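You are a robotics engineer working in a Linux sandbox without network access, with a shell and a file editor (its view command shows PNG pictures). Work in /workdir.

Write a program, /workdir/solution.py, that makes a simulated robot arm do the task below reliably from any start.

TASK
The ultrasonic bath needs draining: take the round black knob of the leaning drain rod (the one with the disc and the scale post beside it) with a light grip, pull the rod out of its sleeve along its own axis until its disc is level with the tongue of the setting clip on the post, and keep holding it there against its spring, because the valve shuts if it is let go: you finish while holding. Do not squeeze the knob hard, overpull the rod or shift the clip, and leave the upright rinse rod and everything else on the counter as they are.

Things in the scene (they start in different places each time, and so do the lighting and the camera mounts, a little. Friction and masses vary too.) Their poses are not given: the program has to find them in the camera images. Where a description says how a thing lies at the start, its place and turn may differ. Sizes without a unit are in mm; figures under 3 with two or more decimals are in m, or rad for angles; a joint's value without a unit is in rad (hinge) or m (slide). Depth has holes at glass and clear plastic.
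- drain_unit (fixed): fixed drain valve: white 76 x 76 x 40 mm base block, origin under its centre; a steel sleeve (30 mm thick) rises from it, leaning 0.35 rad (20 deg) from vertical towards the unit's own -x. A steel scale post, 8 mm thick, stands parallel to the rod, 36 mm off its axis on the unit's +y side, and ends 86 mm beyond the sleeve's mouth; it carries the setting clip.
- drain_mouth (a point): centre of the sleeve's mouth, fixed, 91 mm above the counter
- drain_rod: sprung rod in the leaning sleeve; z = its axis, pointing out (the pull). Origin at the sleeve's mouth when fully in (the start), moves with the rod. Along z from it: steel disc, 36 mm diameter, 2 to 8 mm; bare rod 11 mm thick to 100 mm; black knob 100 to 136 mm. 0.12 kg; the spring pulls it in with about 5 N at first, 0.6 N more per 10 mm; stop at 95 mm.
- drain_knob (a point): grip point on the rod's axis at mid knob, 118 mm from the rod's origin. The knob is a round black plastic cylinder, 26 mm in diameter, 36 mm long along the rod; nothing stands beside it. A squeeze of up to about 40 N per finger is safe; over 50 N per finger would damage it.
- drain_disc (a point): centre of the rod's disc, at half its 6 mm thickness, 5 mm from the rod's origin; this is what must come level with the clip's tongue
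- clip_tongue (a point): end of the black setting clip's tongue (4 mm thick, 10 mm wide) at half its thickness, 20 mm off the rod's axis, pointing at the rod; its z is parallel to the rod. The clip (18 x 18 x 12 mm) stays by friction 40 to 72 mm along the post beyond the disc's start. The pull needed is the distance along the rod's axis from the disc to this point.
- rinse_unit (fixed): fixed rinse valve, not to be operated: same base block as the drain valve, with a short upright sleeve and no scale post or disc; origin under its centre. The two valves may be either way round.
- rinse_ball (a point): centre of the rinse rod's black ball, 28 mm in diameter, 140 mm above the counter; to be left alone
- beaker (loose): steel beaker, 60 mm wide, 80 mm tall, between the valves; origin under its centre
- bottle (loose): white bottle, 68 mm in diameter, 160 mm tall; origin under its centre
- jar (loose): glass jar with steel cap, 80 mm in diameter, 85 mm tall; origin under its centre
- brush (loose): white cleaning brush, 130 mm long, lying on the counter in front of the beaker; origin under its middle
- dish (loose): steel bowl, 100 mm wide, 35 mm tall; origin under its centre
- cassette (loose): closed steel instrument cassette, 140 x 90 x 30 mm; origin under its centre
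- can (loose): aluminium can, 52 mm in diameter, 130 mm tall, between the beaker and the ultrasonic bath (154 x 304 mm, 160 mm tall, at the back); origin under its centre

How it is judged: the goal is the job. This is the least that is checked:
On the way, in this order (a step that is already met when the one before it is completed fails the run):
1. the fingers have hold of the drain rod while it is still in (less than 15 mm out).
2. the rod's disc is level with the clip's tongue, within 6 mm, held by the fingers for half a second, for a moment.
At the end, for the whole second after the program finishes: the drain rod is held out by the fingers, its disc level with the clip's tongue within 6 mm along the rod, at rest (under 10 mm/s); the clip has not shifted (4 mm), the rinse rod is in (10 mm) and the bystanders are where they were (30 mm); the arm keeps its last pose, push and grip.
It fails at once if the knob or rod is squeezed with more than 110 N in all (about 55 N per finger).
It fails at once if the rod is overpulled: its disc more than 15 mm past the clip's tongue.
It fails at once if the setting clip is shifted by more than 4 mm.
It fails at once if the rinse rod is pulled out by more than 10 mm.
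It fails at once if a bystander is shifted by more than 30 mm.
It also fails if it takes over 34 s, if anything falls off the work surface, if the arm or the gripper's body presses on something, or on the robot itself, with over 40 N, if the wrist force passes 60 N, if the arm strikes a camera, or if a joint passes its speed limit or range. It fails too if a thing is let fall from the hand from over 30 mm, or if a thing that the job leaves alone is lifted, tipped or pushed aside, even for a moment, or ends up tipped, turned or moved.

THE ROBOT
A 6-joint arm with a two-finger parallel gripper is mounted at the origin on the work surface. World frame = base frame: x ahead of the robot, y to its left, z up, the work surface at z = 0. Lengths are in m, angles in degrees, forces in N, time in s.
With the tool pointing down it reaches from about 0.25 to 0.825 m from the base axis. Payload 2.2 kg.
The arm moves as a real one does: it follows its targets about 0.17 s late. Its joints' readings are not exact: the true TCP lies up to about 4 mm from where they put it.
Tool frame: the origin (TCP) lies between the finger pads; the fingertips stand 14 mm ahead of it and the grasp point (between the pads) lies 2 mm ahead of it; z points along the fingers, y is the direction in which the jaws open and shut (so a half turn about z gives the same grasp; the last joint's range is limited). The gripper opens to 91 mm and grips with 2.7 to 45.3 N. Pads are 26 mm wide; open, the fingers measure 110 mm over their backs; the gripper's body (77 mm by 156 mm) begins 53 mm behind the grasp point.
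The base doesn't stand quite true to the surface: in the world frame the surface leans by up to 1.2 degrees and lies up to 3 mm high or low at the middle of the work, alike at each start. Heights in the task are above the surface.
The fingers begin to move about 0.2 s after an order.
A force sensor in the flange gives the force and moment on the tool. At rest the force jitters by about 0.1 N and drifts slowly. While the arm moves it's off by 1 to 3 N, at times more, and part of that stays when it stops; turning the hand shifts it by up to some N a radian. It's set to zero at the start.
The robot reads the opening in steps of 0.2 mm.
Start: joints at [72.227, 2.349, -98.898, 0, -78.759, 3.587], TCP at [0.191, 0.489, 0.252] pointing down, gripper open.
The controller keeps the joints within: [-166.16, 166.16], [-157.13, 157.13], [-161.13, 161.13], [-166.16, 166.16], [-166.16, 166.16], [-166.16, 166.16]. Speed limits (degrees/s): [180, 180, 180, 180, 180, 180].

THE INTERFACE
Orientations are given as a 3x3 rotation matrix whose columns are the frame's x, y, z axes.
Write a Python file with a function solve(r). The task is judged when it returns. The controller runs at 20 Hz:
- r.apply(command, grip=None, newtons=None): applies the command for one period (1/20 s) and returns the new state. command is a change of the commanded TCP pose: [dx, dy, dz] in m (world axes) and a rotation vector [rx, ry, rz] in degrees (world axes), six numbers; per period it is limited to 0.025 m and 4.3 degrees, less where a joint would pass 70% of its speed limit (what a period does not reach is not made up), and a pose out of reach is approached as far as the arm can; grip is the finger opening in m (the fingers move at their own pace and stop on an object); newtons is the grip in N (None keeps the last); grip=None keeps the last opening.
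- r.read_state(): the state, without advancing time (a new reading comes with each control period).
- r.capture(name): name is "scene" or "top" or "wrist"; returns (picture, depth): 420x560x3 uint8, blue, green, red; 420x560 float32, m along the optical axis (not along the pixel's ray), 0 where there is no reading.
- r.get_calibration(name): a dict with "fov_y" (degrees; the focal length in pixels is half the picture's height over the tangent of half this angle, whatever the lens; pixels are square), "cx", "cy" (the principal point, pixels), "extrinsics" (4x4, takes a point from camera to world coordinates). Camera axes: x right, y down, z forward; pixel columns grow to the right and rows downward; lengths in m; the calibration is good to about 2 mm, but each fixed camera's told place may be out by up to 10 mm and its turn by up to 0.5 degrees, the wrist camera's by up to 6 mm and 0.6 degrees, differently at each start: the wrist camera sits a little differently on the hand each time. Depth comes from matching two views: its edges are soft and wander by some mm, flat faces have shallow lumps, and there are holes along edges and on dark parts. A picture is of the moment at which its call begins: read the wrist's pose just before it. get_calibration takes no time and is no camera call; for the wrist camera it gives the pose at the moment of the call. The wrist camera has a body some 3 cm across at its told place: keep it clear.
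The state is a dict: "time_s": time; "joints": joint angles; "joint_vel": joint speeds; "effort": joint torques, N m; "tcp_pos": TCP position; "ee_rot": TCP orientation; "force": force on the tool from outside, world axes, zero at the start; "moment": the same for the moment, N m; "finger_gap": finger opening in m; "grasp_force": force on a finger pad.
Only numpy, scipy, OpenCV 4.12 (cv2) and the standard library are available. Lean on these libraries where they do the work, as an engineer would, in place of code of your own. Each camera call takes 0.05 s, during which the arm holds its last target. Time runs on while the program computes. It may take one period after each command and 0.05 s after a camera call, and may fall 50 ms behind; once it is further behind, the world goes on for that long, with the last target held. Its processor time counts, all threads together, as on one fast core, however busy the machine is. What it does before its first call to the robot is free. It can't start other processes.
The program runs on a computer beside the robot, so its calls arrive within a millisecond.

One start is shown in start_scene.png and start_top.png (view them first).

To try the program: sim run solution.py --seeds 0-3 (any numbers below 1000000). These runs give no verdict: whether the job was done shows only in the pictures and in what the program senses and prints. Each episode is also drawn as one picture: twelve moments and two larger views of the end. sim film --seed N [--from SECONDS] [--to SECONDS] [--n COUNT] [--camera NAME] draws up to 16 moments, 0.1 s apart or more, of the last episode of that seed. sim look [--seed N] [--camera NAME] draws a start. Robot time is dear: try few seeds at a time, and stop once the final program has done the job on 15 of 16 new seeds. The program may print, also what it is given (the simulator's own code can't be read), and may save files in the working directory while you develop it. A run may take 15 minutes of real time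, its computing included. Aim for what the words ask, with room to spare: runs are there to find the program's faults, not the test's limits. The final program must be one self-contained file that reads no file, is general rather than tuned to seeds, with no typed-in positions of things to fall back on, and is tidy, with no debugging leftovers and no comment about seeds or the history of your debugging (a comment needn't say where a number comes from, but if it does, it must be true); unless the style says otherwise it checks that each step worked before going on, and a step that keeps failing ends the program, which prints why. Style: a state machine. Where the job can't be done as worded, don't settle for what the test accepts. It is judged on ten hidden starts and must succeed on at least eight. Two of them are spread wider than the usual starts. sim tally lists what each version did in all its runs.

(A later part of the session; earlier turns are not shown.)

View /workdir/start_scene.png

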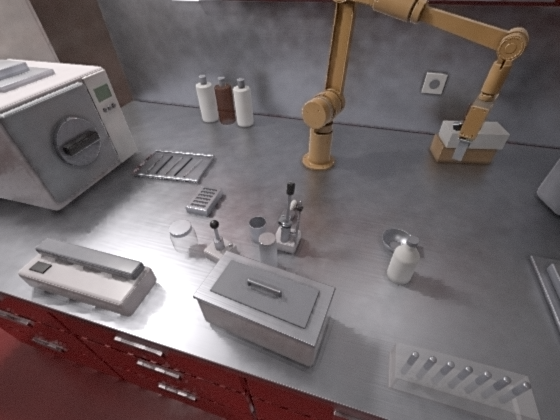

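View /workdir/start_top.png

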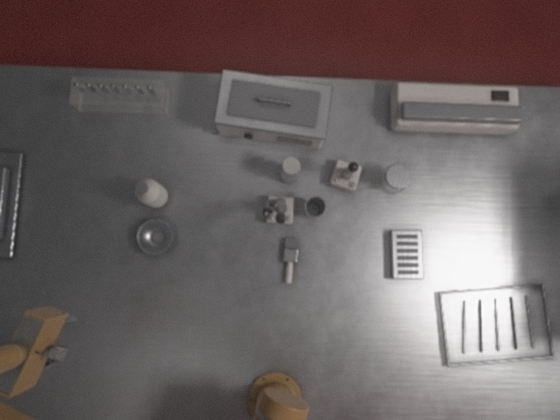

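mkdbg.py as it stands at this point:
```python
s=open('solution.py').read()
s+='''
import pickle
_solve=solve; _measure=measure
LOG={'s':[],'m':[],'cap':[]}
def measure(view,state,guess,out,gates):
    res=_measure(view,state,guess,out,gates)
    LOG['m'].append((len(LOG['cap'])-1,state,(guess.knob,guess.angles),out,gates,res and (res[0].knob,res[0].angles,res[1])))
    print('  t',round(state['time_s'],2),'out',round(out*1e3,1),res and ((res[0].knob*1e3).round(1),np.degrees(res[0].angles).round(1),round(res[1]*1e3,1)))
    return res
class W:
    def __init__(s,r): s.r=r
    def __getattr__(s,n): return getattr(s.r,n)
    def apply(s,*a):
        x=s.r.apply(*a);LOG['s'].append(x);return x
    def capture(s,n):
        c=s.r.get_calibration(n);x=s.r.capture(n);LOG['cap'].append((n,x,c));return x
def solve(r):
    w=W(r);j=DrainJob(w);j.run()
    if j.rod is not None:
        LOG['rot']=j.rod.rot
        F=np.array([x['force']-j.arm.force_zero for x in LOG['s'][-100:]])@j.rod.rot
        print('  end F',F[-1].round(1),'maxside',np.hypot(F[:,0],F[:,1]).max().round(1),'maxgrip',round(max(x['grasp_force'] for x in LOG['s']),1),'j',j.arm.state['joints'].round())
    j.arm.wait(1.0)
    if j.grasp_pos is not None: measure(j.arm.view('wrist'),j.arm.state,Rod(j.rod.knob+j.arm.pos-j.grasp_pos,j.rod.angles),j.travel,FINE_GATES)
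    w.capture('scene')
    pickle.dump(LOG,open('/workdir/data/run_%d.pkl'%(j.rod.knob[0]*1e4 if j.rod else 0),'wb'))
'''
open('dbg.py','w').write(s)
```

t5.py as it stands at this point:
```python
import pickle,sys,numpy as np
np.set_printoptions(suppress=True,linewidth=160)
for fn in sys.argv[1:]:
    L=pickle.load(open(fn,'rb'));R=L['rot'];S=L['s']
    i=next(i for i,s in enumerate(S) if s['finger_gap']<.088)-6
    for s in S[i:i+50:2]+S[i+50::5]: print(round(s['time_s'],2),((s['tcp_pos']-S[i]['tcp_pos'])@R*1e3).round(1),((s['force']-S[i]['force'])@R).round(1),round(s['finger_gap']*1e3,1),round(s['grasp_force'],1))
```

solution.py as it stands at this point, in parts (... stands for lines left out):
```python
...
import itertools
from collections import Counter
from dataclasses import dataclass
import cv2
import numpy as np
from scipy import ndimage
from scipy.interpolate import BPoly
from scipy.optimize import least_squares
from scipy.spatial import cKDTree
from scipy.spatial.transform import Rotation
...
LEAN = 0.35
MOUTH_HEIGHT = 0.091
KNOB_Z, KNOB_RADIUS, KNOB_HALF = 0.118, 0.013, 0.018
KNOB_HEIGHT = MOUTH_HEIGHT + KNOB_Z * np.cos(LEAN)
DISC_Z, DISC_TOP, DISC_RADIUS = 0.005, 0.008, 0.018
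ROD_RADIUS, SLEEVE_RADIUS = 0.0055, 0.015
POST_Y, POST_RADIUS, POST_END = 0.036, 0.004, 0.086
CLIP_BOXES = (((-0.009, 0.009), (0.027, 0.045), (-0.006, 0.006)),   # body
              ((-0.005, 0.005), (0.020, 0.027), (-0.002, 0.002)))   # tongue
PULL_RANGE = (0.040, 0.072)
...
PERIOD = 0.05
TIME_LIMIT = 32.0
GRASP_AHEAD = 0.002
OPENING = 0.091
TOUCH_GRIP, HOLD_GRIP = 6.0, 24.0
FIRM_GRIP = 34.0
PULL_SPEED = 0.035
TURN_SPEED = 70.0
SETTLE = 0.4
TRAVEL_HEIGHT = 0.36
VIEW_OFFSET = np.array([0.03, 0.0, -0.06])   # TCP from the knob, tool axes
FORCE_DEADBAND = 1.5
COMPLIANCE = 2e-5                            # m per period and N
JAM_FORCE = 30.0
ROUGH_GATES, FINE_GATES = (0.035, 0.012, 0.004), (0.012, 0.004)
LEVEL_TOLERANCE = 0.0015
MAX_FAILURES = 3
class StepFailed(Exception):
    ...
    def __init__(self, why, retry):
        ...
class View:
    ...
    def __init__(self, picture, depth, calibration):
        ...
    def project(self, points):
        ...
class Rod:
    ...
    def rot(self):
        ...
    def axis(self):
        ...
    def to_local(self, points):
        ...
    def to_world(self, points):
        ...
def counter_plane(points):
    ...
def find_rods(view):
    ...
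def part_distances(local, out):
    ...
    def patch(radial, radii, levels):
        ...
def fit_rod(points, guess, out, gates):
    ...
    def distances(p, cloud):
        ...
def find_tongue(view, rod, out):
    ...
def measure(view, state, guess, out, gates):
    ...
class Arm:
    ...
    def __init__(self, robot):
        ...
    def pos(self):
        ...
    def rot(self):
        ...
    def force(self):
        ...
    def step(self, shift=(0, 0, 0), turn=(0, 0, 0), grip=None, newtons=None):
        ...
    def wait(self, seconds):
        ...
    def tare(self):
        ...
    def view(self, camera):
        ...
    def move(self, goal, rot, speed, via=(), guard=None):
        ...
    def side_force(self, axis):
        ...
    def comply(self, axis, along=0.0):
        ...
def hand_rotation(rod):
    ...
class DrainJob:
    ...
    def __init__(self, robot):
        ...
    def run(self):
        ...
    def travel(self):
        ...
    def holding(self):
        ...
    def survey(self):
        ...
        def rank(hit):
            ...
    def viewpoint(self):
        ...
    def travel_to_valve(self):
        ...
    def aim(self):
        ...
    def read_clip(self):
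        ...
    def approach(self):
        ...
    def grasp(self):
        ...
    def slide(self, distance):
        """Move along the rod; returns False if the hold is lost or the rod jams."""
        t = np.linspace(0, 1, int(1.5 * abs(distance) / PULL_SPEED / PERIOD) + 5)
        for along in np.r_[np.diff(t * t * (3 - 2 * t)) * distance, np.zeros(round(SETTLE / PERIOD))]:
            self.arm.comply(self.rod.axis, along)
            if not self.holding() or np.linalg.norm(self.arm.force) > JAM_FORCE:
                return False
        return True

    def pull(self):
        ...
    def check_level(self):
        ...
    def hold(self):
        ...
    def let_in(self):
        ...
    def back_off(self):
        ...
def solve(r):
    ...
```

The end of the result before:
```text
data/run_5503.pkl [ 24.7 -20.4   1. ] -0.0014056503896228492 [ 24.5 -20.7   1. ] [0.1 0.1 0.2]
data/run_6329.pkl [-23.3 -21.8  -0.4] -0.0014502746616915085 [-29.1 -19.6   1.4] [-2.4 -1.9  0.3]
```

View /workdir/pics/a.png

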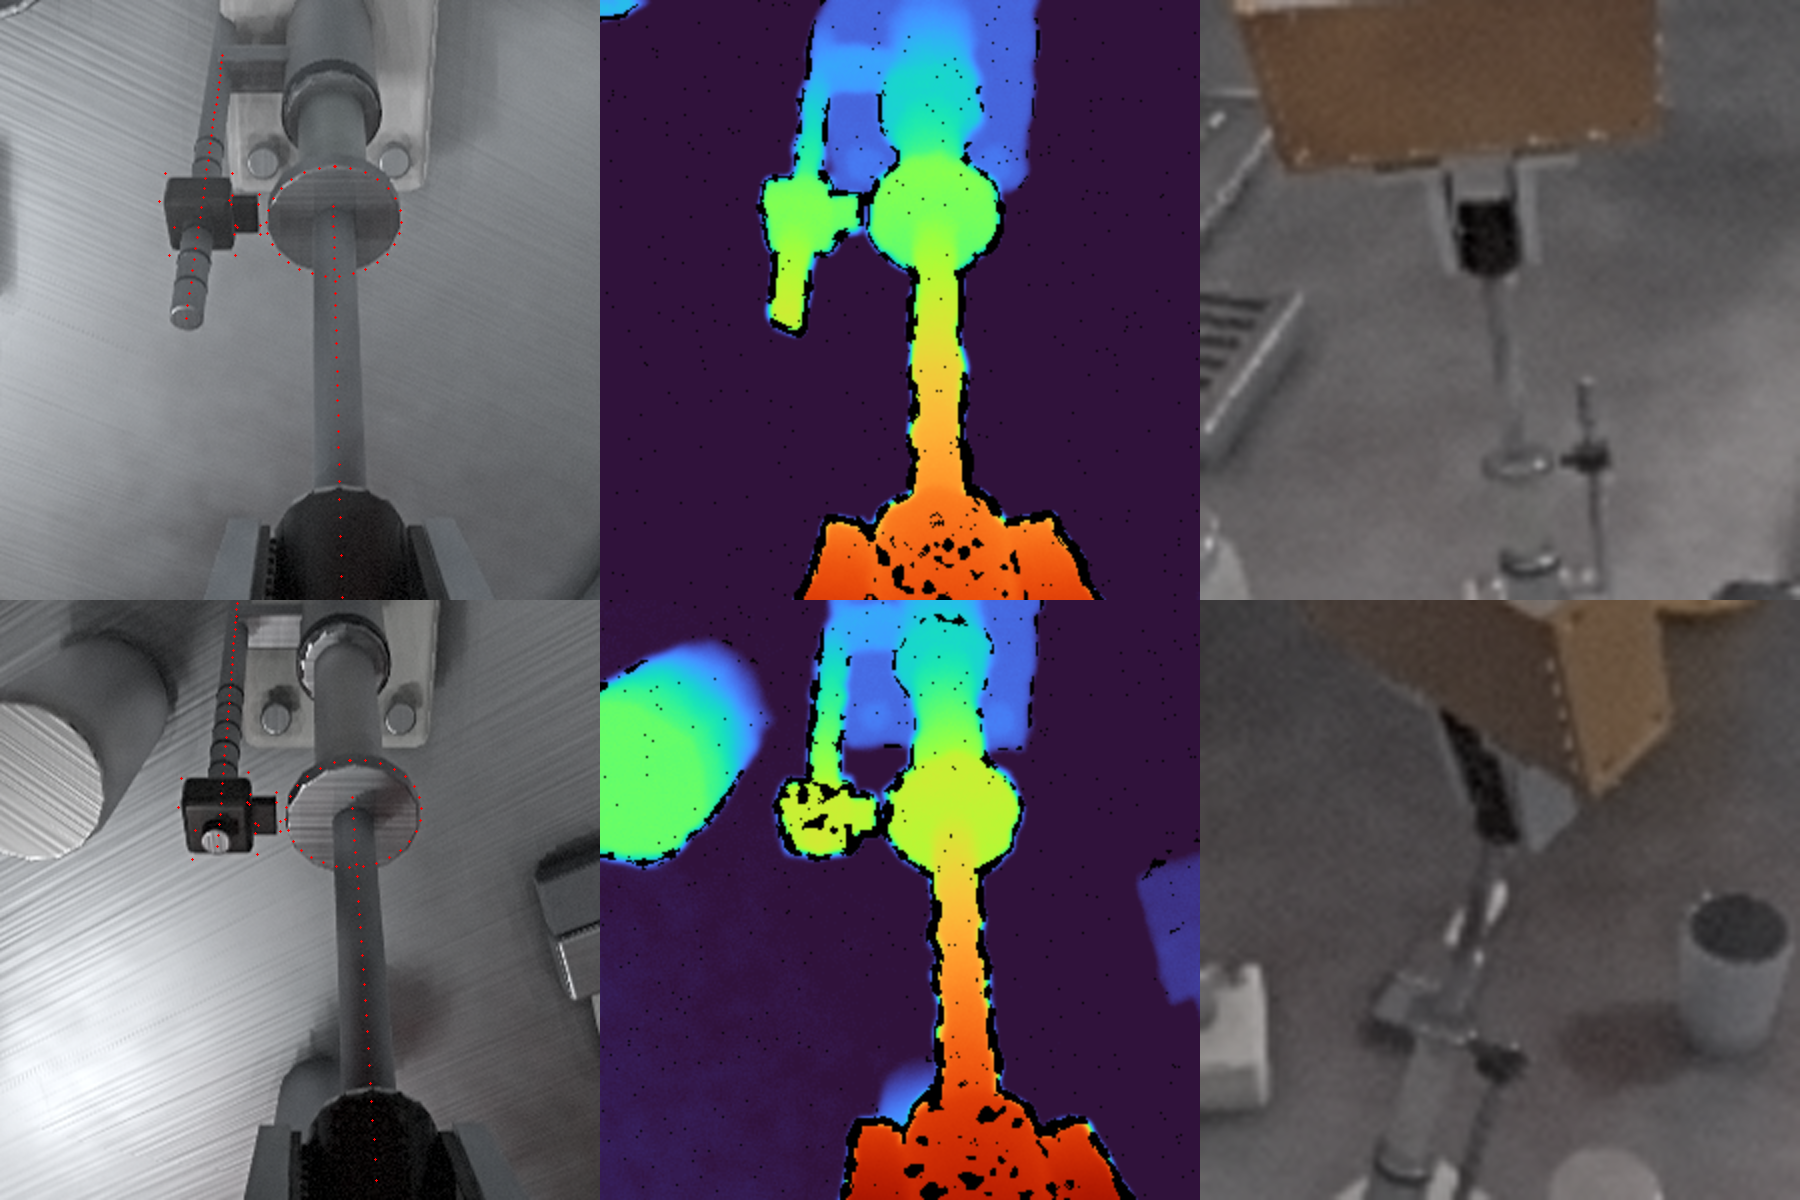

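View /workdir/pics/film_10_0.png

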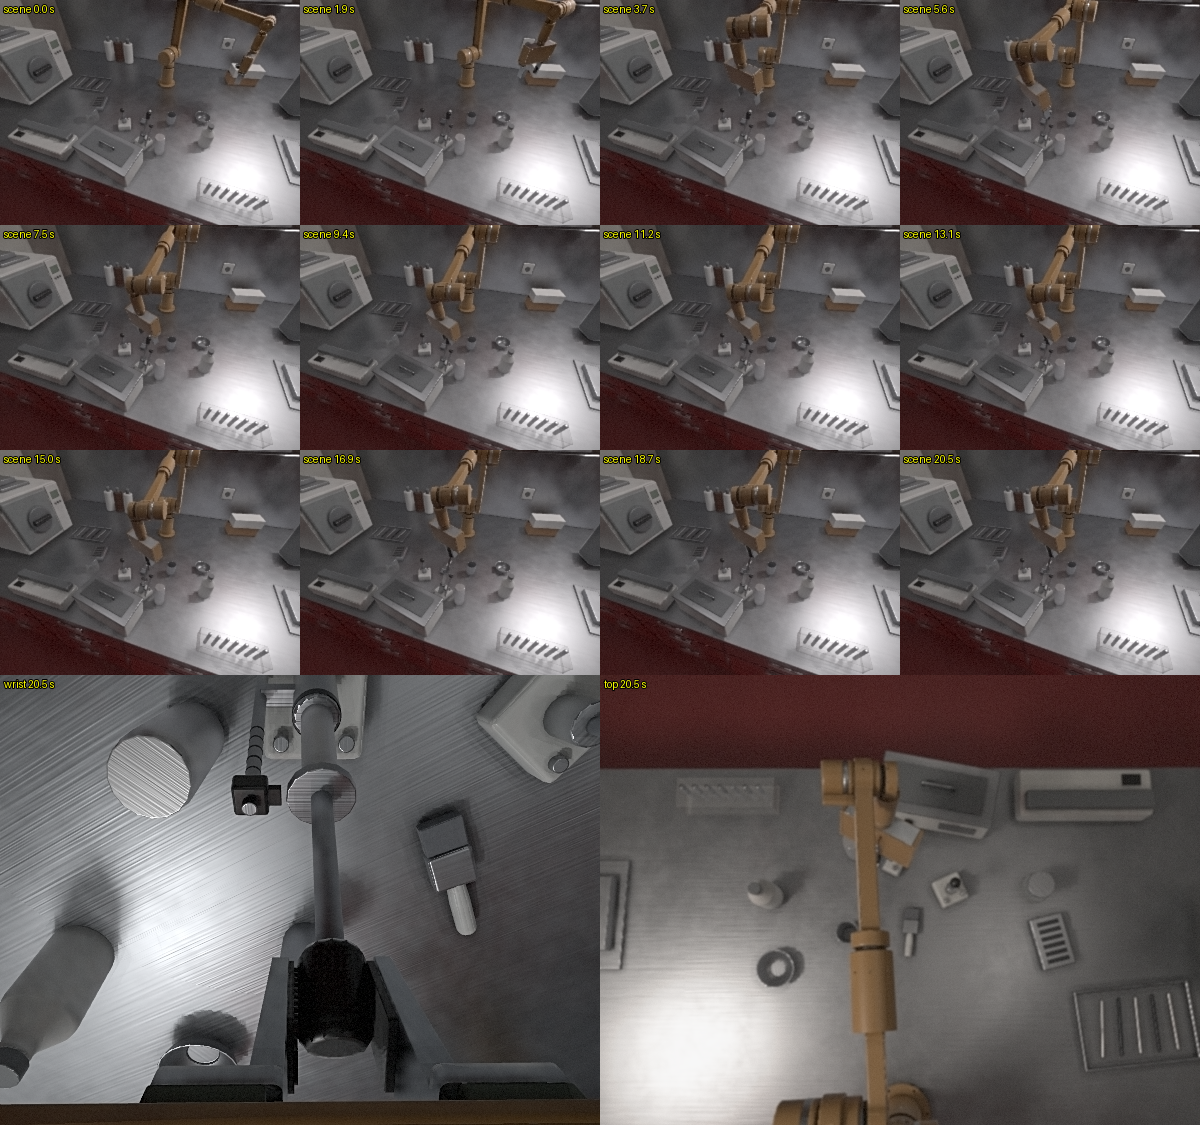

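```bash
cd /workdir; cat > t7.py <<'E'
import pickle,sys,glob
from solution import *
np.set_printoptions(suppress=True,linewidth=160)
for fn in glob.glob('data/run_*'):
    L=pickle.load(open(fn,'rb'));i,st,g,out,gates,res=L['m'][-1];_,(im,dep),c=L['cap'][i];v=View(im,dep,c)
    q=Rod(*g).to_local(v.points[v.valid])
    for z in np.arange(-out-.02,.06,.01):
        m=(abs(q[:,2]-z)<.005)&(abs(q[:,1])<.003)&(abs(q[:,0])<.025)
        if m.any():print(round(z,3),np.median(q[m,0]).round(4),end=' | ')
    print()
    S=L['s'];i=next(i for i,s in enumerate(S) if s['finger_gap']<.088)-6
    for s in S[i::8]:print(round(s['time_s'],2),(s['joints']-S[i]['joints']).round(2),(s['effort']-S[i]['effort']).round(1),((s['force']-S[i]['force'])@L['rot']).round(1),((s['moment']-S[i]['moment'])@L['rot']).round(1))
E
python3 t7.py; python3 mkdbg.py; sed -i 's/self.arm.comply(self.rod.axis, along)/self.arm.step(self.rod.axis*along)/; s/data\/run_/data\/stiff_/' dbg.py; sim run dbg.py --seeds 0; python3 t5.py data/stiff_* | tail -26
```

```text
-0.062 0.0141 | -0.052 0.014 | -0.042 0.012 | -0.032 0.0089 | -0.022 0.0091 | -0.012 0.0099 | -0.002 0.0144 | 0.008 0.0111 | 0.018 0.0049 | 0.028 0.0049 | 0.038 0.0048 | 0.048 0.0051 | 0.058 0.0051 | 
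8.75 [0. 0. 0. 0. 0. 0.] [0. 0. 0. 0. 0. 0.] [0. 0. 0.] [0. 0. 0.]
9.15 [ 0.07  0.   -0.   -0.    0.    0.  ] [-0.  -0.  -0.2  0.3 -0.  -0.1] [ 0.   0.1 -0. ] [-0. -0. -0.]
9.55 [ 0.04  0.01  0.01 -0.06  0.07  0.01] [-0.   0.  -0.4  1.1 -1.  -0. ] [ -1.4 -11.   -1.8] [-1.7  0.2  1.2]
9.95 [ 0.01  0.04  0.01 -0.29  0.22  0.01] [-1.3  0.5  1.2  2.2 -1.4 -0.3] [ -0.9 -11.7   1.8] [-1.8  0.3  1.2]
10.35 [-0.02  0.07  0.03 -0.29  0.22  0.  ] [-3.4  5.2  4.6  2.  -1.5 -0.7] [ 4.5 -9.3  8.6] [-1.4  0.1  1. ]
10.75 [-0.03  0.17  0.09 -0.28  0.18 -0.09] [-4.4  6.5  7.7  1.9 -2.  -0.7] [ 3.  -4.4 12.1] [-0.7  0.9  0.5]
11.15 [-0.03  0.25  0.15 -0.27  0.13 -0.12] [-4.8  6.6  8.5  1.8 -1.8 -0.7] [ 1.3 -2.6 12.7] [-0.4  1.2  0.2]
11.55 [-0.03  0.29  0.18 -0.27  0.1  -0.12] [-5.1  6.8  9.1  1.8 -1.7 -0.7] [ 2.  -2.4 13.5] [-0.3  1.3  0.2]
11.95 [-0.03  0.29  0.18 -0.27  0.1  -0.14] [-5.4  8.3  9.3  1.8 -1.9 -0.7] [ 0.8 -2.6 13.2] [-0.3  1.3  0.2]
12.35 [-0.03  0.36  0.25 -0.26  0.02 -0.17] [-5.4  6.5  9.2  1.7 -1.4 -0.7] [ 1.2 -1.2 13.4] [-0.1  1.3  0. ]
12.75 [-0.03  0.36  0.26 -0.26  0.01 -0.17] [-5.4  7.   9.6  1.8 -1.3 -0.7] [ 1.5 -1.1 14.1] [-0.1  1.2  0.1]
13.15 [-0.03  0.36  0.26 -0.26  0.01 -0.17] [-5.5  7.  10.2  1.8 -1.4 -0.7] [ 1.5 -1.2 14.3] [-0.1  1.2  0.1]
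13.55 [-0.05  0.38  0.29 -0.24 -0.05 -0.28] [ -7.4 -11.7  11.8   1.8  -3.9  -0.8] [ 4.3 -1.8  1. ] [-0.3 -0.5  0.1]
13.95 [-0.28 -0.11  0.56 -0.1  -0.95 -0.61] [ -8.3 -20.5  13.9   1.   -5.1  -0.8] [ 2.1 -0.4 -8.3] [-0.5 -1.2  0.2]
14.35 [-0.62 -1.21  0.96 -0.09 -2.55 -1.05] [ -9.1 -21.4  17.5   0.5  -3.5  -0.7] [-2.5  3.6 -8.2] [ 0.2 -0.6 -0.2]
14.75 [-0.86 -2.1   1.13 -0.09 -3.49 -1.33] [ -9.1 -22.   19.3   0.   -3.   -0.7] [-3.7  4.4 -9.9] [ 0.4 -0.4 -0.3]
15.15 [-0.96 -2.48  1.16 -0.09 -3.81 -1.42] [ -8.5 -22.   18.5  -0.3  -2.6  -0.7] [-6.5  4.3 -9.4] [ 0.4 -0.1 -0.3]
15.7 [-0.98 -2.59  1.16 -0.09 -3.86 -1.42] [ -8.1 -22.6  15.8  -0.3  -2.2  -0.6] [-8.3  4.6 -9.9] [ 0.5  0.2 -0.3]
16.1 [-0.98 -2.59  1.16 -0.09 -3.86 -1.42] [ -8.2 -22.6  15.8  -0.3  -2.2  -0.6] [-7.8  4.9 -9.7] [ 0.5  0.2 -0.3]
16.5 [-0.98 -2.59  1.16 -0.09 -3.86 -1.42] [ -8.2 -22.5  15.8  -0.2  -2.1  -0.7] [-8.2  4.9 -9.7] [ 0.5  0.2 -0.3]
16.9 [-0.98 -2.59  1.16 -0.09 -3.86 -1.42] [ -8.2 -22.6  15.9  -0.3  -2.2  -0.6] [-8.   5.  -9.8] [ 0.5  0.2 -0.3]
17.3 [-0.98 -2.59  1.16 -0.09 -3.86 -1.42] [ -8.2 -22.6  15.8  -0.4  -2.1  -0.6] [-8.5  5.5 -9.8] [ 0.5  0.2 -0.3]
-0.09 0.0143 | -0.08 0.0142 | -0.07 0.0116 | -0.06 0.0088 | -0.05 0.009 | -0.04 0.0095 | -0.03 0.0095 | -0.02 0.0093 | -0.01 0.0099 | -0.0 0.0166 | 0.01 0.0102 | 0.02 0.0051 | 0.03 0.0049 | 0.04 0.0047 | 0.05 0.0048 | 0.06 0.0049 | 
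8.7 [0. 0. 0. 0. 0. 0.] [0. 0. 0. 0. 0. 0.] [0. 0. 0.] [0. 0. 0.]
9.1 [-0.04  0.01 -0.   -0.   -0.   -0.  ] [-0.1 -0.  -0.2  0.   0.  -0.1] [-0.4  0.3  0. ] [ 0.  0. -0.]
9.5 [-0.04  0.01  0.   -0.    0.   -0.  ] [-0.  -0.  -0.2 -0.   0.  -0.1] [-0.4 -0.1 -0.2] [ 0. -0.  0.]
9.9 [-0.04  0.    0.01  0.24  0.14 -0.  ] [ 0.2  1.2  0.2 -2.5 -2.4 -0. ] [0.9 2.7 2. ] [ 0.4  0.  -0.3]
10.3 [-0.03  0.01  0.02  0.21  0.12 -0.  ] [ 0.8  3.1  1.8 -4.  -3.5  0.1] [1.9 5.6 5.1] [ 0.8  0.3 -0.6]
10.7 [-0.03  0.03  0.03  0.21  0.11 -0.  ] [ 1.7  5.1  3.9 -4.  -3.6  0.2] [3.9 6.5 7.8] [ 1.   0.3 -0.7]
11.1 [-0.03  0.07  0.03  0.21  0.09 -0.  ] [ 2.4  7.2  7.6 -3.9 -3.9  0.4] [ 5.2  6.6 10.1] [ 1.1  0.4 -0.8]
11.5 [-0.03  0.21  0.21  0.21 -0.11 -0.  ] [ 3.3  6.4  7.5 -3.8 -3.   0.5] [1.9 5.9 9.6] [ 1.   0.7 -0.7]
11.9 [-0.03  0.29  0.3   0.21 -0.22  0.04] [ 4.1  6.4  8.  -3.8 -2.4  0.6] [ 1.4  5.2 10.1] [ 0.8  0.9 -0.6]
12.3 [-0.02  0.35  0.37  0.21 -0.3   0.07] [ 4.5  6.5  8.4 -3.7 -2.2  0.6] [ 0.7  3.6 10.4] [ 0.6  0.9 -0.4]
12.7 [-0.02  0.38  0.41  0.21 -0.34  0.1 ] [ 4.9  6.5  8.8 -3.7 -2.1  0.6] [ 0.2  3.2 11.1] [ 0.5  1.1 -0.3]
13.1 [-0.01  0.4   0.44  0.2  -0.37  0.13] [ 5.   6.7  8.9 -3.7 -1.9  0.5] [ 0.5  2.2 11. ] [ 0.2  1.1 -0.2]
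13.5 [-0.01  0.41  0.45  0.2  -0.39  0.13] [ 5.2  5.6  9.  -3.7 -1.9  0.6] [ 0.3  1.8 11.1] [ 0.2  1.1 -0.2]
13.9 [ 0.02  0.42  0.46  0.14 -0.42  0.22] [ 5.8 -8.4  9.  -3.1 -3.6  0.6] [4.1 3.5 5.6] [ 0.6 -0.1 -0.4]
14.3 [ 0.11  0.2   0.54  0.05 -0.78  0.46] [  7.  -20.8  12.2  -2.4  -5.7   0.7] [ 4.2  4.2 -7.3] [ 0.8 -1.4 -0.4]
14.7 [ 0.27 -0.53  0.71  0.05 -1.78  0.76] [  7.1 -21.4  13.5  -2.2  -5.5   0.7] [ 2.9  3.3 -9. ] [ 0.7 -1.3 -0.4]
15.1 [ 0.46 -1.38  0.89  0.05 -2.84  1.1 ] [  7.1 -21.8  14.3  -1.8  -5.4   0.7] [ 1.6  3.3 -8.1] [ 0.7 -1.2 -0.3]
15.5 [ 0.64 -2.21  1.09  0.05 -3.89  1.46] [  7.1 -22.7  15.3  -1.3  -5.3   0.7] [ 1.1  1.8 -9.7] [ 0.7 -1.2 -0.3]
15.9 [ 0.92 -3.3   1.47  0.04 -5.36  1.88] [  8.9 -24.3  21.1   0.4  -2.2   0.6] [ -8.3  -5.9 -11. ] [-0.5  0.   0.4]
16.3 [ 1.03 -3.92  1.47  0.04 -5.8   2.06] [  8.4 -24.   18.1   0.6  -2.4   0.7] [ -7.3  -5.4 -11.4] [-0.4 -0.   0.3]
16.7 [ 1.07 -4.21  1.46  0.06 -5.97  2.11] [  8.3 -24.7  12.9   0.4  -1.7   0.6] [-11.   -5.4 -11.6] [-0.5  0.4  0.4]
17.25 [ 1.08 -4.37  1.44  0.08 -6.02  2.11] [  8.1 -24.9   8.8   0.4  -0.8   0.6] [-11.6  -6.5 -11.5] [-0.7  0.5  0.5]
17.65 [ 1.08 -4.37  1.44  0.08 -6.02  2.11] [  8.  -24.9   8.8   0.3  -0.8   0.5] [-11.   -6.7 -12. ] [-0.7  0.5  0.5]
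18.05 [ 1.08 -4.37  1.44  0.08 -6.02  2.11] [  8.  -24.9   8.8   0.3  -0.8   0.6] [-10.9  -6.5 -11.8] [-0.7  0.5  0.5]
18.45 [ 1.08 -4.37  1.44  0.08 -6.02  2.11] [  8.  -24.9   8.8   0.4  -0.9   0.6] [-11.1  -6.7 -11.7] [-0.7  0.5  0.5]
18.85 [ 1.08 -4.37  1.44  0.08 -6.02  2.11] [  8.1 -24.9   8.8   0.4  -0.8   0.5] [-10.8  -6.7 -11.7] [-0.7  0.5  0.5]
seed 0: ran (21.85 s)
  peaks (forces smoothed over 0.04 s; joint_speed as a share of its limit): {'wrist_N': 14.92, 'joint_speed': 0.22}
  printed:
      t 5.1 out 0.0 (array([633. ,  41.2, 199.9]), array([-28.3, -19.8,   0.9]), np.float64(69.5))
      t 6.1 out 0.0 (array([633. ,  39.9, 199.6]), array([-29.1, -19.6,   1.4]), np.float64(69.8))
    The clip asks for a pull of 69.8 mm.
      t 16.85 out 58.7 (array([614.8,  46.7, 255.5]), array([-29.1, -19.4,   1.5]), np.float64(10.3))
      t 16.95 out 58.7 (array([614.6,  46.6, 255.4]), array([-29.6, -19.4,   1.8]), np.float64(10.3))
      t 17.05 out 58.7 (array([614.9,  47.1, 255.3]), array([-29.3, -19.4,   1.4]), np.float64(10.3))
    'check_level' failed: the disc is +10.3 mm short of the tongue.
      t 18.15 out 68.6 (array([611.5,  47.9, 264.9]), array([-28.6, -19.5,   1.4]), np.float64(0.1))
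      t 18.25 out 68.7 (array([609.9,  48.5, 264.1]), array([-23.2, -21.6,  -0.1]), np.float64(0.1))
      t 18.35 out 68.7 (array([611.7,  48.4, 265. ]), array([-28.8, -19.5,   1.3]), np.float64(-0.2))
    The disc is level with the tongue (-0.1 mm).
    Done: holding against 11.1 N with a grip of 24 N.
      end F [  4.4   9.5 -11.1] maxside 11.3 maxgrip 24.0 j [  4.  25. -71.   9. -97.  32.]
      t 20.45 out 68.7 (array([609.9,  48.9, 263.9]), array([-22.7, -21.8,  -0.6]), np.float64(0.3))
seed 0 drawn, picture: /workdir/pics/film_11_0.png
1 run
13.7 [-0.   1.1 -0.7] [2.  3.3 8.7] 25.7 24.0
13.95 [-0.1  1.1 -0.7] [5.  4.3 5.6] 25.7 24.0
14.2 [-0.1  1.1  0.3] [ 5.   5.6 -7.2] 25.7 24.0
14.45 [-0.1  1.1  6.4] [ 5.7  5.9 -8. ] 25.7 24.0
14.7 [-0.1  1.1 13.4] [ 6.9  7.4 -8.9] 25.7 24.0
14.95 [-0.   1.1 21.4] [ 6.1  7.1 -9.1] 25.7 24.0
15.2 [ 0.   1.2 29.4] [ 6.4  6.9 -8.7] 25.7 24.0
15.45 [ 0.1  1.2 37.1] [ 5.9  8.5 -9.7] 25.7 24.0
15.7 [ 0.1  1.2 44.2] [  6.2   9.  -10. ] 25.7 24.0
15.95 [ 0.1  1.2 50.2] [  4.8   9.4 -10.4] 25.7 24.0
16.2 [ 0.2  1.2 54.7] [  5.2   8.4 -11.2] 25.7 24.0
16.45 [ 0.2  1.2 57.3] [  4.7   8.5 -10.7] 25.7 24.0
16.7 [ 0.2  1.2 57.9] [  4.9   9.  -11. ] 25.7 24.0
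17.05 [ 0.2  1.2 57.9] [  5.1   8.9 -11. ] 25.7 24.0
17.35 [ 0.2  1.2 58.3] [  5.3   9.8 -11.4] 25.7 24.0
17.6 [ 0.2  1.2 62.8] [  4.    8.4 -12.9] 25.7 24.0
17.85 [ 0.2  1.2 67.2] [  3.5   9.7 -11.8] 25.7 24.0
18.1 [ 0.2  1.3 67.9] [  4.7   9.5 -11.6] 25.7 24.0
18.5 [ 0.2  1.3 67.9] [  4.6   9.2 -11.3] 25.7 24.0
18.75 [ 0.2  1.3 67.9] [  4.6   9.6 -11.6] 25.7 24.0
19.0 [ 0.2  1.3 67.9] [  4.6   9.1 -11.3] 25.7 24.0
19.25 [ 0.2  1.3 67.9] [  4.6   9.7 -11.4] 25.7 24.0
19.5 [ 0.2  1.3 67.9] [  4.4   9.4 -11.4] 25.7 24.0
19.75 [ 0.2  1.3 67.9] [  4.5   9.4 -11.7] 25.7 24.0
20.0 [ 0.2  1.2 67.9] [  4.6   9.7 -11.4] 25.7 24.0
20.25 [ 0.2  1.3 67.9] [  4.5   9.7 -11.4] 25.7 24.0
```

```bash
cd /workdir; cat > t8.py <<'E'
import pickle,sys,glob
from solution import *
np.set_printoptions(suppress=True,linewidth=160)
for fn in glob.glob('data/run_*'):
    L=pickle.load(open(fn,'rb'));S=L['s'];R=L['rot']
    class F:
        i=0;c=0;cmd=[]
        def read_state(s):return pickle.load(open(glob.glob('data/cap_*')[0],'rb'))['s']
        def apply(s,c,*a): s.cmd.append(c);s.i+=1;return S[s.i-1]
        def get_calibration(s,n):return L['cap'][s.c][2]
        def capture(s,n):s.c+=1;return L['cap'][s.c-1][1]
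    f=F();solve(f);C=np.cumsum(np.array(f.cmd)[:,:3],0)
    i=next(i for i,s in enumerate(S) if s['finger_gap']<.088)
    Cs=lambda k:.4*C[k-3]+.6*C[k-2]
    for k in list(range(i,i+70,8))+list(range(i+70,len(C)-15,2)):
        s=S[k];c=(Cs(k)-C[i-3])@R*1e3;m=(s['tcp_pos']-S[i]['tcp_pos'])@R*1e3
        print(round(s['time_s'],2),'cmd',c.round(1),'err',(c-m).round(1),'F',((s['force']-S[i]['force'])@R).round(1),'rot',(Rotation.from_matrix(s['ee_rot']@S[i]['ee_rot'].T).as_rotvec(degrees=True)@R).round(2),s['effort'].round(1))
E
python3 t8.py
```

```text
The clip asks for a pull of 41.3 mm.
The disc is level with the tongue (+1.0 mm).
Done: holding against 9.7 N with a grip of 24 N.
9.05 cmd [0. 0. 0.] err [0. 0. 0.] F [0. 0. 0.] rot [0. 0. 0.] [  3.  -10.7   5.3  -0.9   1.1   0.3]
9.45 cmd [0. 0. 0.] err [-0. -0.  0.] F [-0.  -0.2  0.4] rot [0. 0. 0.] [  3.1 -10.7   5.1  -0.6   1.1   0.3]
9.85 cmd [-0.1 -0.7  0. ] err [-0.2  1.4  0.1] F [ -2.4 -11.7   0.7] rot [-0.29 -0.03  0.18] [ 1.6 -9.6  6.   1.1 -0.3  0.2]
10.25 cmd [-0.2 -2.4  0. ] err [-0.2  0.1  0.2] F [  4.  -10.4   6.3] rot [-0.3  -0.03  0.14] [ 0.1 -6.7  8.9  0.9 -0.3 -0.3]
10.65 cmd [ 0.4 -3.7  0. ] err [ 0.5 -1.1  0.5] F [ 3.8 -5.3 12.1] rot [-0.23  0.01  0.17] [-1.1 -4.  12.6  0.7 -0.7 -0.3]
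11.05 cmd [ 0.9 -4.4  0. ] err [ 1.  -1.7  1.1] F [ 2.  -2.7 13.1] rot [-0.16  0.08  0.18] [-1.7 -4.1 13.8  0.8 -0.8 -0.3]
11.45 cmd [ 1.1 -4.7  0. ] err [ 1.2 -2.   1.2] F [ 1.1 -2.8 12.3] rot [-0.14  0.13  0.18] [-2.  -4.  14.3  0.7 -0.6 -0.4]
11.85 cmd [ 1.2 -4.9  0. ] err [ 1.4 -2.2  1.2] F [ 2.  -3.  13.8] rot [-0.12  0.13  0.19] [-2.2 -2.9 15.2  0.7 -0.7 -0.4]
12.25 cmd [ 1.3 -5.1  0. ] err [ 1.5 -2.4  1.2] F [ 1.2 -2.4 13.2] rot [-0.09  0.2   0.17] [-2.5 -4.4 14.6  0.6 -0.2 -0.4]
12.55 cmd [ 1.4 -5.2  0. ] err [ 1.6 -2.5  1.2] F [ 2.1 -1.3 14.3] rot [-0.07  0.21  0.18] [-2.4 -4.1 14.9  0.7 -0.2 -0.3]
12.65 cmd [ 1.4 -5.2  0. ] err [ 1.6 -2.5  1.2] F [ 2.2 -1.2 14.4] rot [-0.07  0.21  0.18] [-2.3 -3.9 14.9  0.7 -0.1 -0.3]
12.75 cmd [ 1.4 -5.2  0. ] err [ 1.6 -2.5  1.2] F [ 1.8 -1.3 14.2] rot [-0.07  0.21  0.18] [-2.3 -3.7 15.1  0.7 -0.2 -0.4]
12.85 cmd [ 1.5 -5.3  0. ] err [ 1.6 -2.5  1.2] F [ 2.4 -1.1 14.4] rot [-0.07  0.21  0.18] [-2.4 -3.5 15.3  0.6 -0.2 -0.3]
12.95 cmd [ 1.5 -5.3  0. ] err [ 1.7 -2.5  1.2] F [ 2.1 -1.  14.8] rot [-0.07  0.21  0.18] [-2.4 -3.3 15.3  0.6 -0.2 -0.3]
13.05 cmd [ 1.5 -5.3  0. ] err [ 1.7 -2.6  1.2] F [ 1.9 -1.3 14.5] rot [-0.07  0.21  0.18] [-2.4 -3.2 15.5  0.6 -0.3 -0.3]
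13.15 cmd [ 1.6 -5.3  0. ] err [ 1.7 -2.6  1.2] F [ 1.8 -1.4 14.3] rot [-0.07  0.21  0.18] [-2.4 -3.8 15.7  0.7 -0.3 -0.4]
13.25 cmd [ 1.6 -5.3  0.5] err [ 1.7 -2.6  1.7] F [ 0.8 -1.5 11.2] rot [-0.07  0.21  0.18] [-2.8 -6.1 15.5  0.6 -0.6 -0.4]
13.35 cmd [ 1.6 -5.4  1.6] err [ 1.8 -2.6  2.7] F [ 2.8 -1.1  9.4] rot [-0.04  0.21  0.19] [ -2.7 -10.   15.9   0.6  -1.   -0.3]
13.45 cmd [ 1.6 -5.4  3.2] err [ 1.8 -2.6  4.3] F [ 4.2 -2.1  7.6] rot [-0.02  0.22  0.21] [ -3.5 -15.5  16.3   0.6  -1.7  -0.3]
13.55 cmd [ 1.7 -5.4  5.1] err [ 1.9 -2.6  6.2] F [ 4.6 -2.   1.1] rot [0.02 0.23 0.23] [ -4.4 -22.4  17.2   0.7  -2.8  -0.4]
13.65 cmd [ 1.8 -5.4  7.5] err [ 2.  -2.7  8. ] F [ 5.2 -2.7 -7. ] rot [0.14 0.23 0.19] [ -4.8 -32.4  18.8   0.2  -4.2  -0.4]
13.75 cmd [ 1.9 -5.5 10.1] err [ 2.1 -2.7  8.6] F [ 4.4 -1.1 -7.3] rot [0.2  0.27 0.13] [ -5.4 -31.5  18.8  -0.1  -4.   -0.5]
13.85 cmd [ 2.  -5.6 13. ] err [ 2.2 -2.7  8.8] F [ 3.5 -0.6 -8.9] rot [0.22 0.29 0.11] [ -5.3 -31.3  19.1  -0.1  -3.9  -0.4]
13.95 cmd [ 2.1 -5.6 16.1] err [ 2.2 -2.7  9. ] F [ 2.4 -0.6 -8.2] rot [0.23 0.29 0.1 ] [ -5.2 -31.3  19.4  -0.1  -3.9  -0.5]
14.05 cmd [ 2.2 -5.6 19.2] err [ 2.3 -2.7  9.1] F [ 3.2 -1.7 -7.5] rot [0.24 0.3  0.09] [ -5.2 -31.9  19.7  -0.3  -4.1  -0.5]
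14.15 cmd [ 2.2 -5.6 22.4] err [ 2.3 -2.7  8.7] F [ 3.2 -1.5 -8.3] rot [0.26 0.32 0.07] [ -5.2 -32.3  20.3  -0.3  -4.   -0.5]
14.25 cmd [ 2.3 -5.7 25.5] err [ 2.3 -2.7  6.9] F [ 0.8  0.4 -7. ] rot [0.3  0.37 0.02] [ -5.5 -32.2  21.3  -0.5  -3.2  -0.5]
14.35 cmd [ 2.4 -5.7 28.5] err [ 2.3 -2.6  4.9] F [-2.2  3.5 -8.1] rot [ 0.32  0.38 -0.03] [ -6.  -32.1  22.9  -0.6  -2.4  -0.4]
14.45 cmd [ 2.4 -5.7 31.4] err [ 2.3 -2.5  3.7] F [-4.8  7.2 -9.2] rot [ 0.32  0.37 -0.07] [ -6.5 -32.3  24.3  -0.9  -1.6  -0.4]
14.55 cmd [ 2.3 -5.6 34. ] err [ 2.2 -2.4  3.3] F [-3.9  6.4 -9.5] rot [ 0.31  0.34 -0.09] [ -6.5 -32.5  24.5  -1.   -1.7  -0.3]
14.65 cmd [ 2.2 -5.4 36.3] err [ 2.  -2.1  3.2] F [-3.2  4.9 -9.1] rot [ 0.29  0.31 -0.09] [ -6.2 -32.5  24.3  -1.   -1.8  -0.4]
14.75 cmd [ 2.  -5.2 38.3] err [ 1.9 -1.9  3. ] F [-3.4  4.2 -9.8] rot [ 0.28  0.27 -0.09] [ -6.1 -32.8  24.7  -1.1  -1.9  -0.3]
14.85 cmd [ 2.  -5.  39.8] err [ 1.8 -1.7  2.4] F [-4.2  5.7 -8.9] rot [ 0.27  0.25 -0.11] [ -5.9 -32.4  24.8  -1.3  -1.6  -0.3]
14.95 cmd [ 1.9 -4.9 40.8] err [ 1.7 -1.6  2.1] F [-4.8  5.2 -9.4] rot [ 0.25  0.23 -0.11] [ -5.8 -32.5  24.7  -1.4  -1.7  -0.3]
15.05 cmd [ 1.7 -4.7 41.2] err [ 1.5 -1.4  1.8] F [-5.3  5.2 -9.5] rot [ 0.24  0.2  -0.11] [ -5.6 -32.7  24.6  -1.5  -1.6  -0.3]
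15.15 cmd [ 1.6 -4.5 41.3] err [ 1.4 -1.3  1.3] F [-6.2  4.1 -9.3] rot [ 0.23  0.19 -0.12] [ -5.5 -32.8  24.   -1.5  -1.5  -0.3]
15.25 cmd [ 1.4 -4.4 41.3] err [ 1.2 -1.1  1. ] F [-6.3  4.6 -9.9] rot [ 0.22  0.18 -0.12] [ -5.3 -33.1  23.1  -1.5  -1.4  -0.3]
15.35 cmd [ 1.2 -4.3 41.3] err [ 1.  -1.   0.7] F [-6.6  4.5 -9.5] rot [ 0.21  0.16 -0.12] [ -5.2 -33.2  22.2  -1.5  -1.2  -0.2]
15.55 cmd [ 1.  -4.1 41.3] err [ 0.8 -0.8  0.3] F [-7.7  4.6 -9.7] rot [ 0.2   0.15 -0.13] [ -5.1 -33.2  21.3  -1.5  -1.   -0.3]
15.7 cmd [ 1.  -4.1 41.3] err [ 0.7 -0.8  0.3] F [-8.   4.4 -9.8] rot [ 0.19  0.15 -0.13] [ -5.1 -33.4  21.3  -1.4  -1.   -0.3]
15.8 cmd [ 1.  -4.1 41.3] err [ 0.7 -0.8  0.3] F [ -7.7   4.7 -10. ] rot [ 0.19  0.15 -0.13] [ -5.1 -33.4  21.2  -1.4  -1.   -0.3]
15.9 cmd [ 1.  -4.1 41.3] err [ 0.7 -0.8  0.3] F [-7.6  4.7 -9.6] rot [ 0.19  0.15 -0.13] [ -5.1 -33.4  21.2  -1.5  -1.   -0.2]
The clip asks for a pull of 69.8 mm.
The disc is level with the tongue (+0.8 mm).
Done: holding against 11.7 N with a grip of 24 N.
9.0 cmd [0. 0. 0.] err [0. 0. 0.] F [0. 0. 0.] rot [0. 0. 0.] [ -3.9 -14.7   5.8   1.1   1.1  -0.3]
9.4 cmd [0. 0. 0.] err [0. 0. 0.] F [ 0.3  0.  -0.1] rot [-0.  0. -0.] [ -4.  -14.7   5.7   1.1   1.1  -0.3]
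9.8 cmd [0.  0.1 0. ] err [ 0.1 -1.4  0.1] F [1.1 2.8 1.9] rot [ 0.24 -0.01 -0.16] [ -3.7 -14.1   6.   -0.8  -0.9  -0.3]
10.2 cmd [ 0.1  0.3 -0. ] err [ 0.1 -1.1  0.1] F [0.1 4.9 2.7] rot [ 0.22 -0.02 -0.13] [ -3.3 -11.3   7.4  -2.9  -2.5  -0.2]
10.6 cmd [ 0.2  0.9 -0. ] err [ 0.3 -0.5  0.1] F [2.4 6.  5.4] rot [ 0.21 -0.01 -0.13] [-2.4 -9.7  9.2 -3.  -2.5 -0.1]
11.0 cmd [ 0.6  1.7 -0. ] err [0.8 0.3 0.2] F [ 5.7  7.1 10.8] rot [ 0.19  0.03 -0.12] [-1.6 -7.1 12.4 -2.9 -2.6  0.1]
11.4 cmd [1.2 2.7 0. ] err [1.5 1.3 0.6] F [ 2.9  5.7 10.2] rot [ 0.13  0.18 -0.07] [-0.7 -8.3 13.2 -2.9 -2.   0.3]
11.8 cmd [1.5 3.4 0. ] err [1.8 2.  0.6] F [ 1.9  5.5 10.6] rot [ 0.07  0.27 -0.06] [ 0.  -8.3 13.8 -2.8 -1.5  0.3]
12.2 cmd [1.7 4.  0. ] err [1.9 2.5 0.6] F [ 1.7  3.7 10.6] rot [ 0.01  0.33 -0.06] [ 0.5 -8.3 14.2 -2.7 -1.2  0.4]
12.5 cmd [1.8 4.3 0. ] err [2.  2.8 0.6] F [ 1.2  3.4 11. ] rot [-0.01  0.36 -0.06] [ 0.9 -8.2 14.4 -2.7 -1.1  0.3]
12.6 cmd [1.8 4.4 0. ] err [2.  2.9 0.7] F [ 1.1  3.3 11.3] rot [-0.02  0.37 -0.07] [ 1.  -8.1 14.5 -2.7 -1.   0.3]
12.7 cmd [1.8 4.5 0. ] err [2.1 3.  0.7] F [ 0.4  3.1 11.2] rot [-0.03  0.37 -0.07] [ 1.  -8.2 14.7 -2.7 -1.   0.3]
12.8 cmd [1.8 4.6 0. ] err [2.1 3.1 0.6] F [ 0.2  3.7 10.9] rot [-0.04  0.39 -0.08] [ 1.1 -8.2 14.6 -2.7 -0.9  0.3]
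12.9 cmd [1.8 4.6 0. ] err [2.1 3.1 0.6] F [ 0.9  2.4 11.7] rot [-0.05  0.39 -0.08] [ 1.  -7.9 14.7 -2.6 -0.8  0.3]
13.0 cmd [1.8 4.7 0. ] err [2.1 3.1 0.6] F [ 1.5  2.5 10.6] rot [-0.06  0.39 -0.08] [ 1.1 -8.2 14.7 -2.7 -0.8  0.3]
13.1 cmd [1.9 4.7 0. ] err [2.1 3.2 0.6] F [ 0.7  2.1 11.1] rot [-0.06  0.4  -0.08] [ 1.1 -8.  14.8 -2.6 -0.8  0.3]
13.2 cmd [1.9 4.7 0. ] err [2.1 3.2 0.6] F [ 0.7  2.1 11.8] rot [-0.06  0.4  -0.08] [ 1.2 -7.9 14.8 -2.6 -0.8  0.3]
13.3 cmd [1.9 4.8 0. ] err [2.1 3.3 0.6] F [ 0.7  1.7 10.6] rot [-0.06  0.41 -0.07] [ 1.2 -8.2 14.7 -2.6 -0.8  0.3]
13.4 cmd [1.9 4.8 0. ] err [2.1 3.3 0.6] F [ 0.4  1.7 11.5] rot [-0.06  0.41 -0.07] [ 1.3 -8.1 14.8 -2.6 -0.8  0.3]
13.5 cmd [1.9 4.8 0.1] err [2.1 3.3 0.8] F [ 0.6  1.8 11.2] rot [-0.06  0.41 -0.07] [ 1.4 -9.1 14.9 -2.6 -0.9  0.3]
13.6 cmd [1.9 4.9 0.7] err [2.1 3.3 1.3] F [ 0.9  2.  10.1] rot [-0.08  0.41 -0.09] [  1.6 -11.1  14.9  -2.6  -1.1   0.3]
13.7 cmd [1.9 4.9 1.6] err [2.2 3.4 2.2] F [2.1 3.1 8.8] rot [-0.09  0.42 -0.1 ] [  1.9 -14.2  15.1  -2.6  -1.4   0.3]
13.8 cmd [1.9 4.9 2.8] err [2.2 3.4 3.4] F [3.3 2.9 7.7] rot [-0.13  0.4  -0.08] [  1.4 -18.3  15.3  -2.3  -2.    0.3]
13.9 cmd [2.  5.  4.4] err [2.3 3.5 5. ] F [4.3 3.4 5.7] rot [-0.16  0.4  -0.08] [  2.  -23.1  14.9  -2.1  -2.5   0.3]
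14.0 cmd [2.  5.1 6.2] err [2.3 3.6 6.8] F [4.9 4.1 0.5] rot [-0.21  0.4  -0.1 ] [  2.7 -30.3  16.8  -2.   -3.5   0.4]
14.1 cmd [2.1 5.2 8.4] err [2.5 3.6 8.8] F [ 4.9  3.8 -5.3] rot [-0.28  0.38 -0.08] [  3.2 -35.9  17.9  -1.6  -4.5   0.4]
14.2 cmd [ 2.3  5.3 10.7] err [ 2.6  3.8 10.1] F [ 5.9  4.4 -7.1] rot [-0.31  0.38 -0.09] [  3.3 -35.6  18.8  -1.4  -5.    0.4]
14.3 cmd [ 2.4  5.4 13.3] err [ 2.7  3.9 10.2] F [ 4.4  4.1 -7.2] rot [-0.33  0.41 -0.08] [  3.1 -35.5  18.1  -1.4  -4.6   0.4]
14.4 cmd [ 2.6  5.6 16.1] err [ 2.8  4.  10.3] F [ 5.2  2.9 -8.1] rot [-0.35  0.44 -0.07] [  3.2 -35.6  18.6  -1.4  -4.6   0.5]
14.5 cmd [ 2.7  5.7 19. ] err [ 2.9  4.1 10.6] F [ 4.1  3.8 -7.3] rot [-0.38  0.46 -0.05] [  3.3 -35.8  18.8  -1.3  -4.5   0.4]
14.6 cmd [ 2.8  5.8 22. ] err [ 3.   4.2 10.7] F [ 3.5  3.3 -8.1] rot [-0.4   0.48 -0.04] [  3.2 -35.9  19.1  -1.2  -4.4   0.5]
14.7 cmd [ 2.9  5.9 25.2] err [ 3.1  4.3 10.9] F [ 3.1  3.2 -8.9] rot [-0.42  0.5  -0.03] [  3.2 -36.1  19.4  -1.1  -4.4   0.5]
14.8 cmd [ 3.   6.  28.4] err [ 3.2  4.4 11.1] F [ 3.1  2.8 -8.4] rot [-0.44  0.51 -0.02] [  3.2 -36.2  19.6  -1.   -4.3   0.5]
14.9 cmd [ 3.1  6.1 31.7] err [ 3.3  4.4 11.2] F [ 2.6  2.2 -8.9] rot [-0.46  0.52 -0.01] [  3.2 -36.3  19.8  -1.   -4.3   0.5]
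15.0 cmd [ 3.2  6.1 35. ] err [ 3.3  4.5 11.4] F [ 1.8  2.4 -9.1] rot [-0.47  0.53  0.  ] [  3.2 -36.3  20.   -0.9  -4.3   0.4]
15.1 cmd [ 3.2  6.2 38.4] err [ 3.3  4.5 11.5] F [ 1.9  3.3 -8. ] rot [-0.49  0.54  0.01] [  3.2 -36.5  20.2  -0.8  -4.3   0.4]
15.2 cmd [ 3.2  6.2 41.6] err [ 3.3  4.6 11.6] F [ 2.2  2.  -8.7] rot [-0.51  0.55  0.02] [  3.1 -36.5  20.4  -0.7  -4.2   0.5]
15.3 cmd [ 3.3  6.3 44.9] err [ 3.4  4.6 11.7] F [ 2.   2.2 -9.6] rot [-0.52  0.55  0.03] [  3.  -36.6  20.6  -0.6  -4.2   0.5]
15.4 cmd [ 3.3  6.4 48. ] err [ 3.4  4.7 11.8] F [ 1.5  2.2 -9.6] rot [-0.54  0.56  0.04] [  3.  -36.7  20.7  -0.5  -4.2   0.5]
15.5 cmd [ 3.4  6.4 51.1] err [ 3.4  4.7 11.7] F [ 1.3  1.7 -9.6] rot [-0.56  0.57  0.04] [  3.2 -37.4  21.2  -0.3  -4.2   0.4]
15.6 cmd [ 3.4  6.5 54. ] err [3.4 4.7 9.8] F [ -0.3  -0.6 -10.4] rot [-0.61  0.61  0.08] [  3.7 -38.7  23.1   0.3  -3.4   0.6]
15.7 cmd [ 3.4  6.5 56.7] err [3.3 4.6 6.9] F [ -5.4  -3.3 -10. ] rot [-0.63  0.62  0.13] [  4.4 -38.4  25.5   1.   -1.8   0.5]
15.8 cmd [ 3.4  6.5 59.3] err [3.2 4.6 5.1] F [ -8.6  -6.  -10.8] rot [-0.63  0.61  0.17] [  4.9 -38.1  26.9   1.4  -0.9   0.4]
15.9 cmd [ 3.2  6.4 61.6] err [3.  4.5 4.9] F [ -8.1  -6.  -10.9] rot [-0.61  0.57  0.17] [  5.1 -39.   27.    1.4  -1.1   0.4]
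16.0 cmd [ 2.9  6.2 63.7] err [2.7 4.3 4.7] F [ -7.6  -5.3 -10.4] rot [-0.6   0.53  0.16] [  4.9 -38.9  26.4   1.5  -1.3   0.4]
16.1 cmd [ 2.6  6.  65.5] err [2.4 4.1 4.5] F [ -6.9  -4.7 -10.9] rot [-0.58  0.48  0.16] [  4.8 -38.7  25.7   1.5  -1.3   0.4]
16.2 cmd [ 2.4  5.8 67.1] err [2.2 3.9 4.2] F [ -7.1  -5.5 -11.6] rot [-0.57  0.45  0.16] [  4.7 -38.7  24.9   1.6  -1.4   0.4]
16.3 cmd [ 2.1  5.6 68.3] err [1.9 3.7 3.9] F [ -7.1  -5.5 -11.3] rot [-0.55  0.41  0.16] [  4.6 -38.7  24.    1.6  -1.3   0.4]
16.4 cmd [ 1.9  5.5 69.2] err [1.7 3.6 3.5] F [ -8.4  -6.  -10.7] rot [-0.53  0.38  0.16] [  4.4 -38.8  23.1   1.6  -1.2   0.4]
16.5 cmd [ 1.6  5.3 69.6] err [1.4 3.4 3. ] F [ -8.4  -4.8 -11.5] rot [-0.52  0.36  0.16] [  4.3 -38.9  21.7   1.6  -1.1   0.4]
16.6 cmd [ 1.3  5.1 69.8] err [1.1 3.2 2.4] F [ -8.7  -5.8 -11.2] rot [-0.49  0.35  0.15] [  4.4 -39.1  20.3   1.5  -0.9   0.4]
16.7 cmd [ 1.1  4.9 69.8] err [0.8 3.  1.9] F [-10.8  -5.4 -11.5] rot [-0.48  0.33  0.15] [  4.4 -39.4  18.8   1.4  -0.7   0.4]
16.8 cmd [ 0.7  4.7 69.8] err [0.4 2.8 1.4] F [-11.3  -6.  -11.7] rot [-0.45  0.32  0.14] [  4.5 -39.8  17.    1.4  -0.3   0.4]
16.95 cmd [ 0.4  4.6 69.8] err [0.  2.6 0.5] F [-12.4  -7.8 -12. ] rot [-0.43  0.29  0.15] [  4.1 -39.7  14.8   1.3   0.1   0.3]
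17.15 cmd [ 0.1  4.4 69.8] err [-0.2  2.5  0.2] F [-10.8  -6.9 -11.5] rot [-0.41  0.27  0.16] [  4.1 -39.4  14.9   1.4   0.3   0.4]
17.25 cmd [ 0.1  4.4 69.8] err [-0.2  2.5  0.2] F [-11.4  -6.6 -11.4] rot [-0.41  0.27  0.16] [  4.2 -39.5  14.7   1.4   0.3   0.3]
17.35 cmd [ 0.1  4.4 69.8] err [-0.2  2.5  0.2] F [-10.7  -6.5 -11.8] rot [-0.41  0.27  0.15] [  4.2 -39.6  14.7   1.4   0.3   0.3]
```

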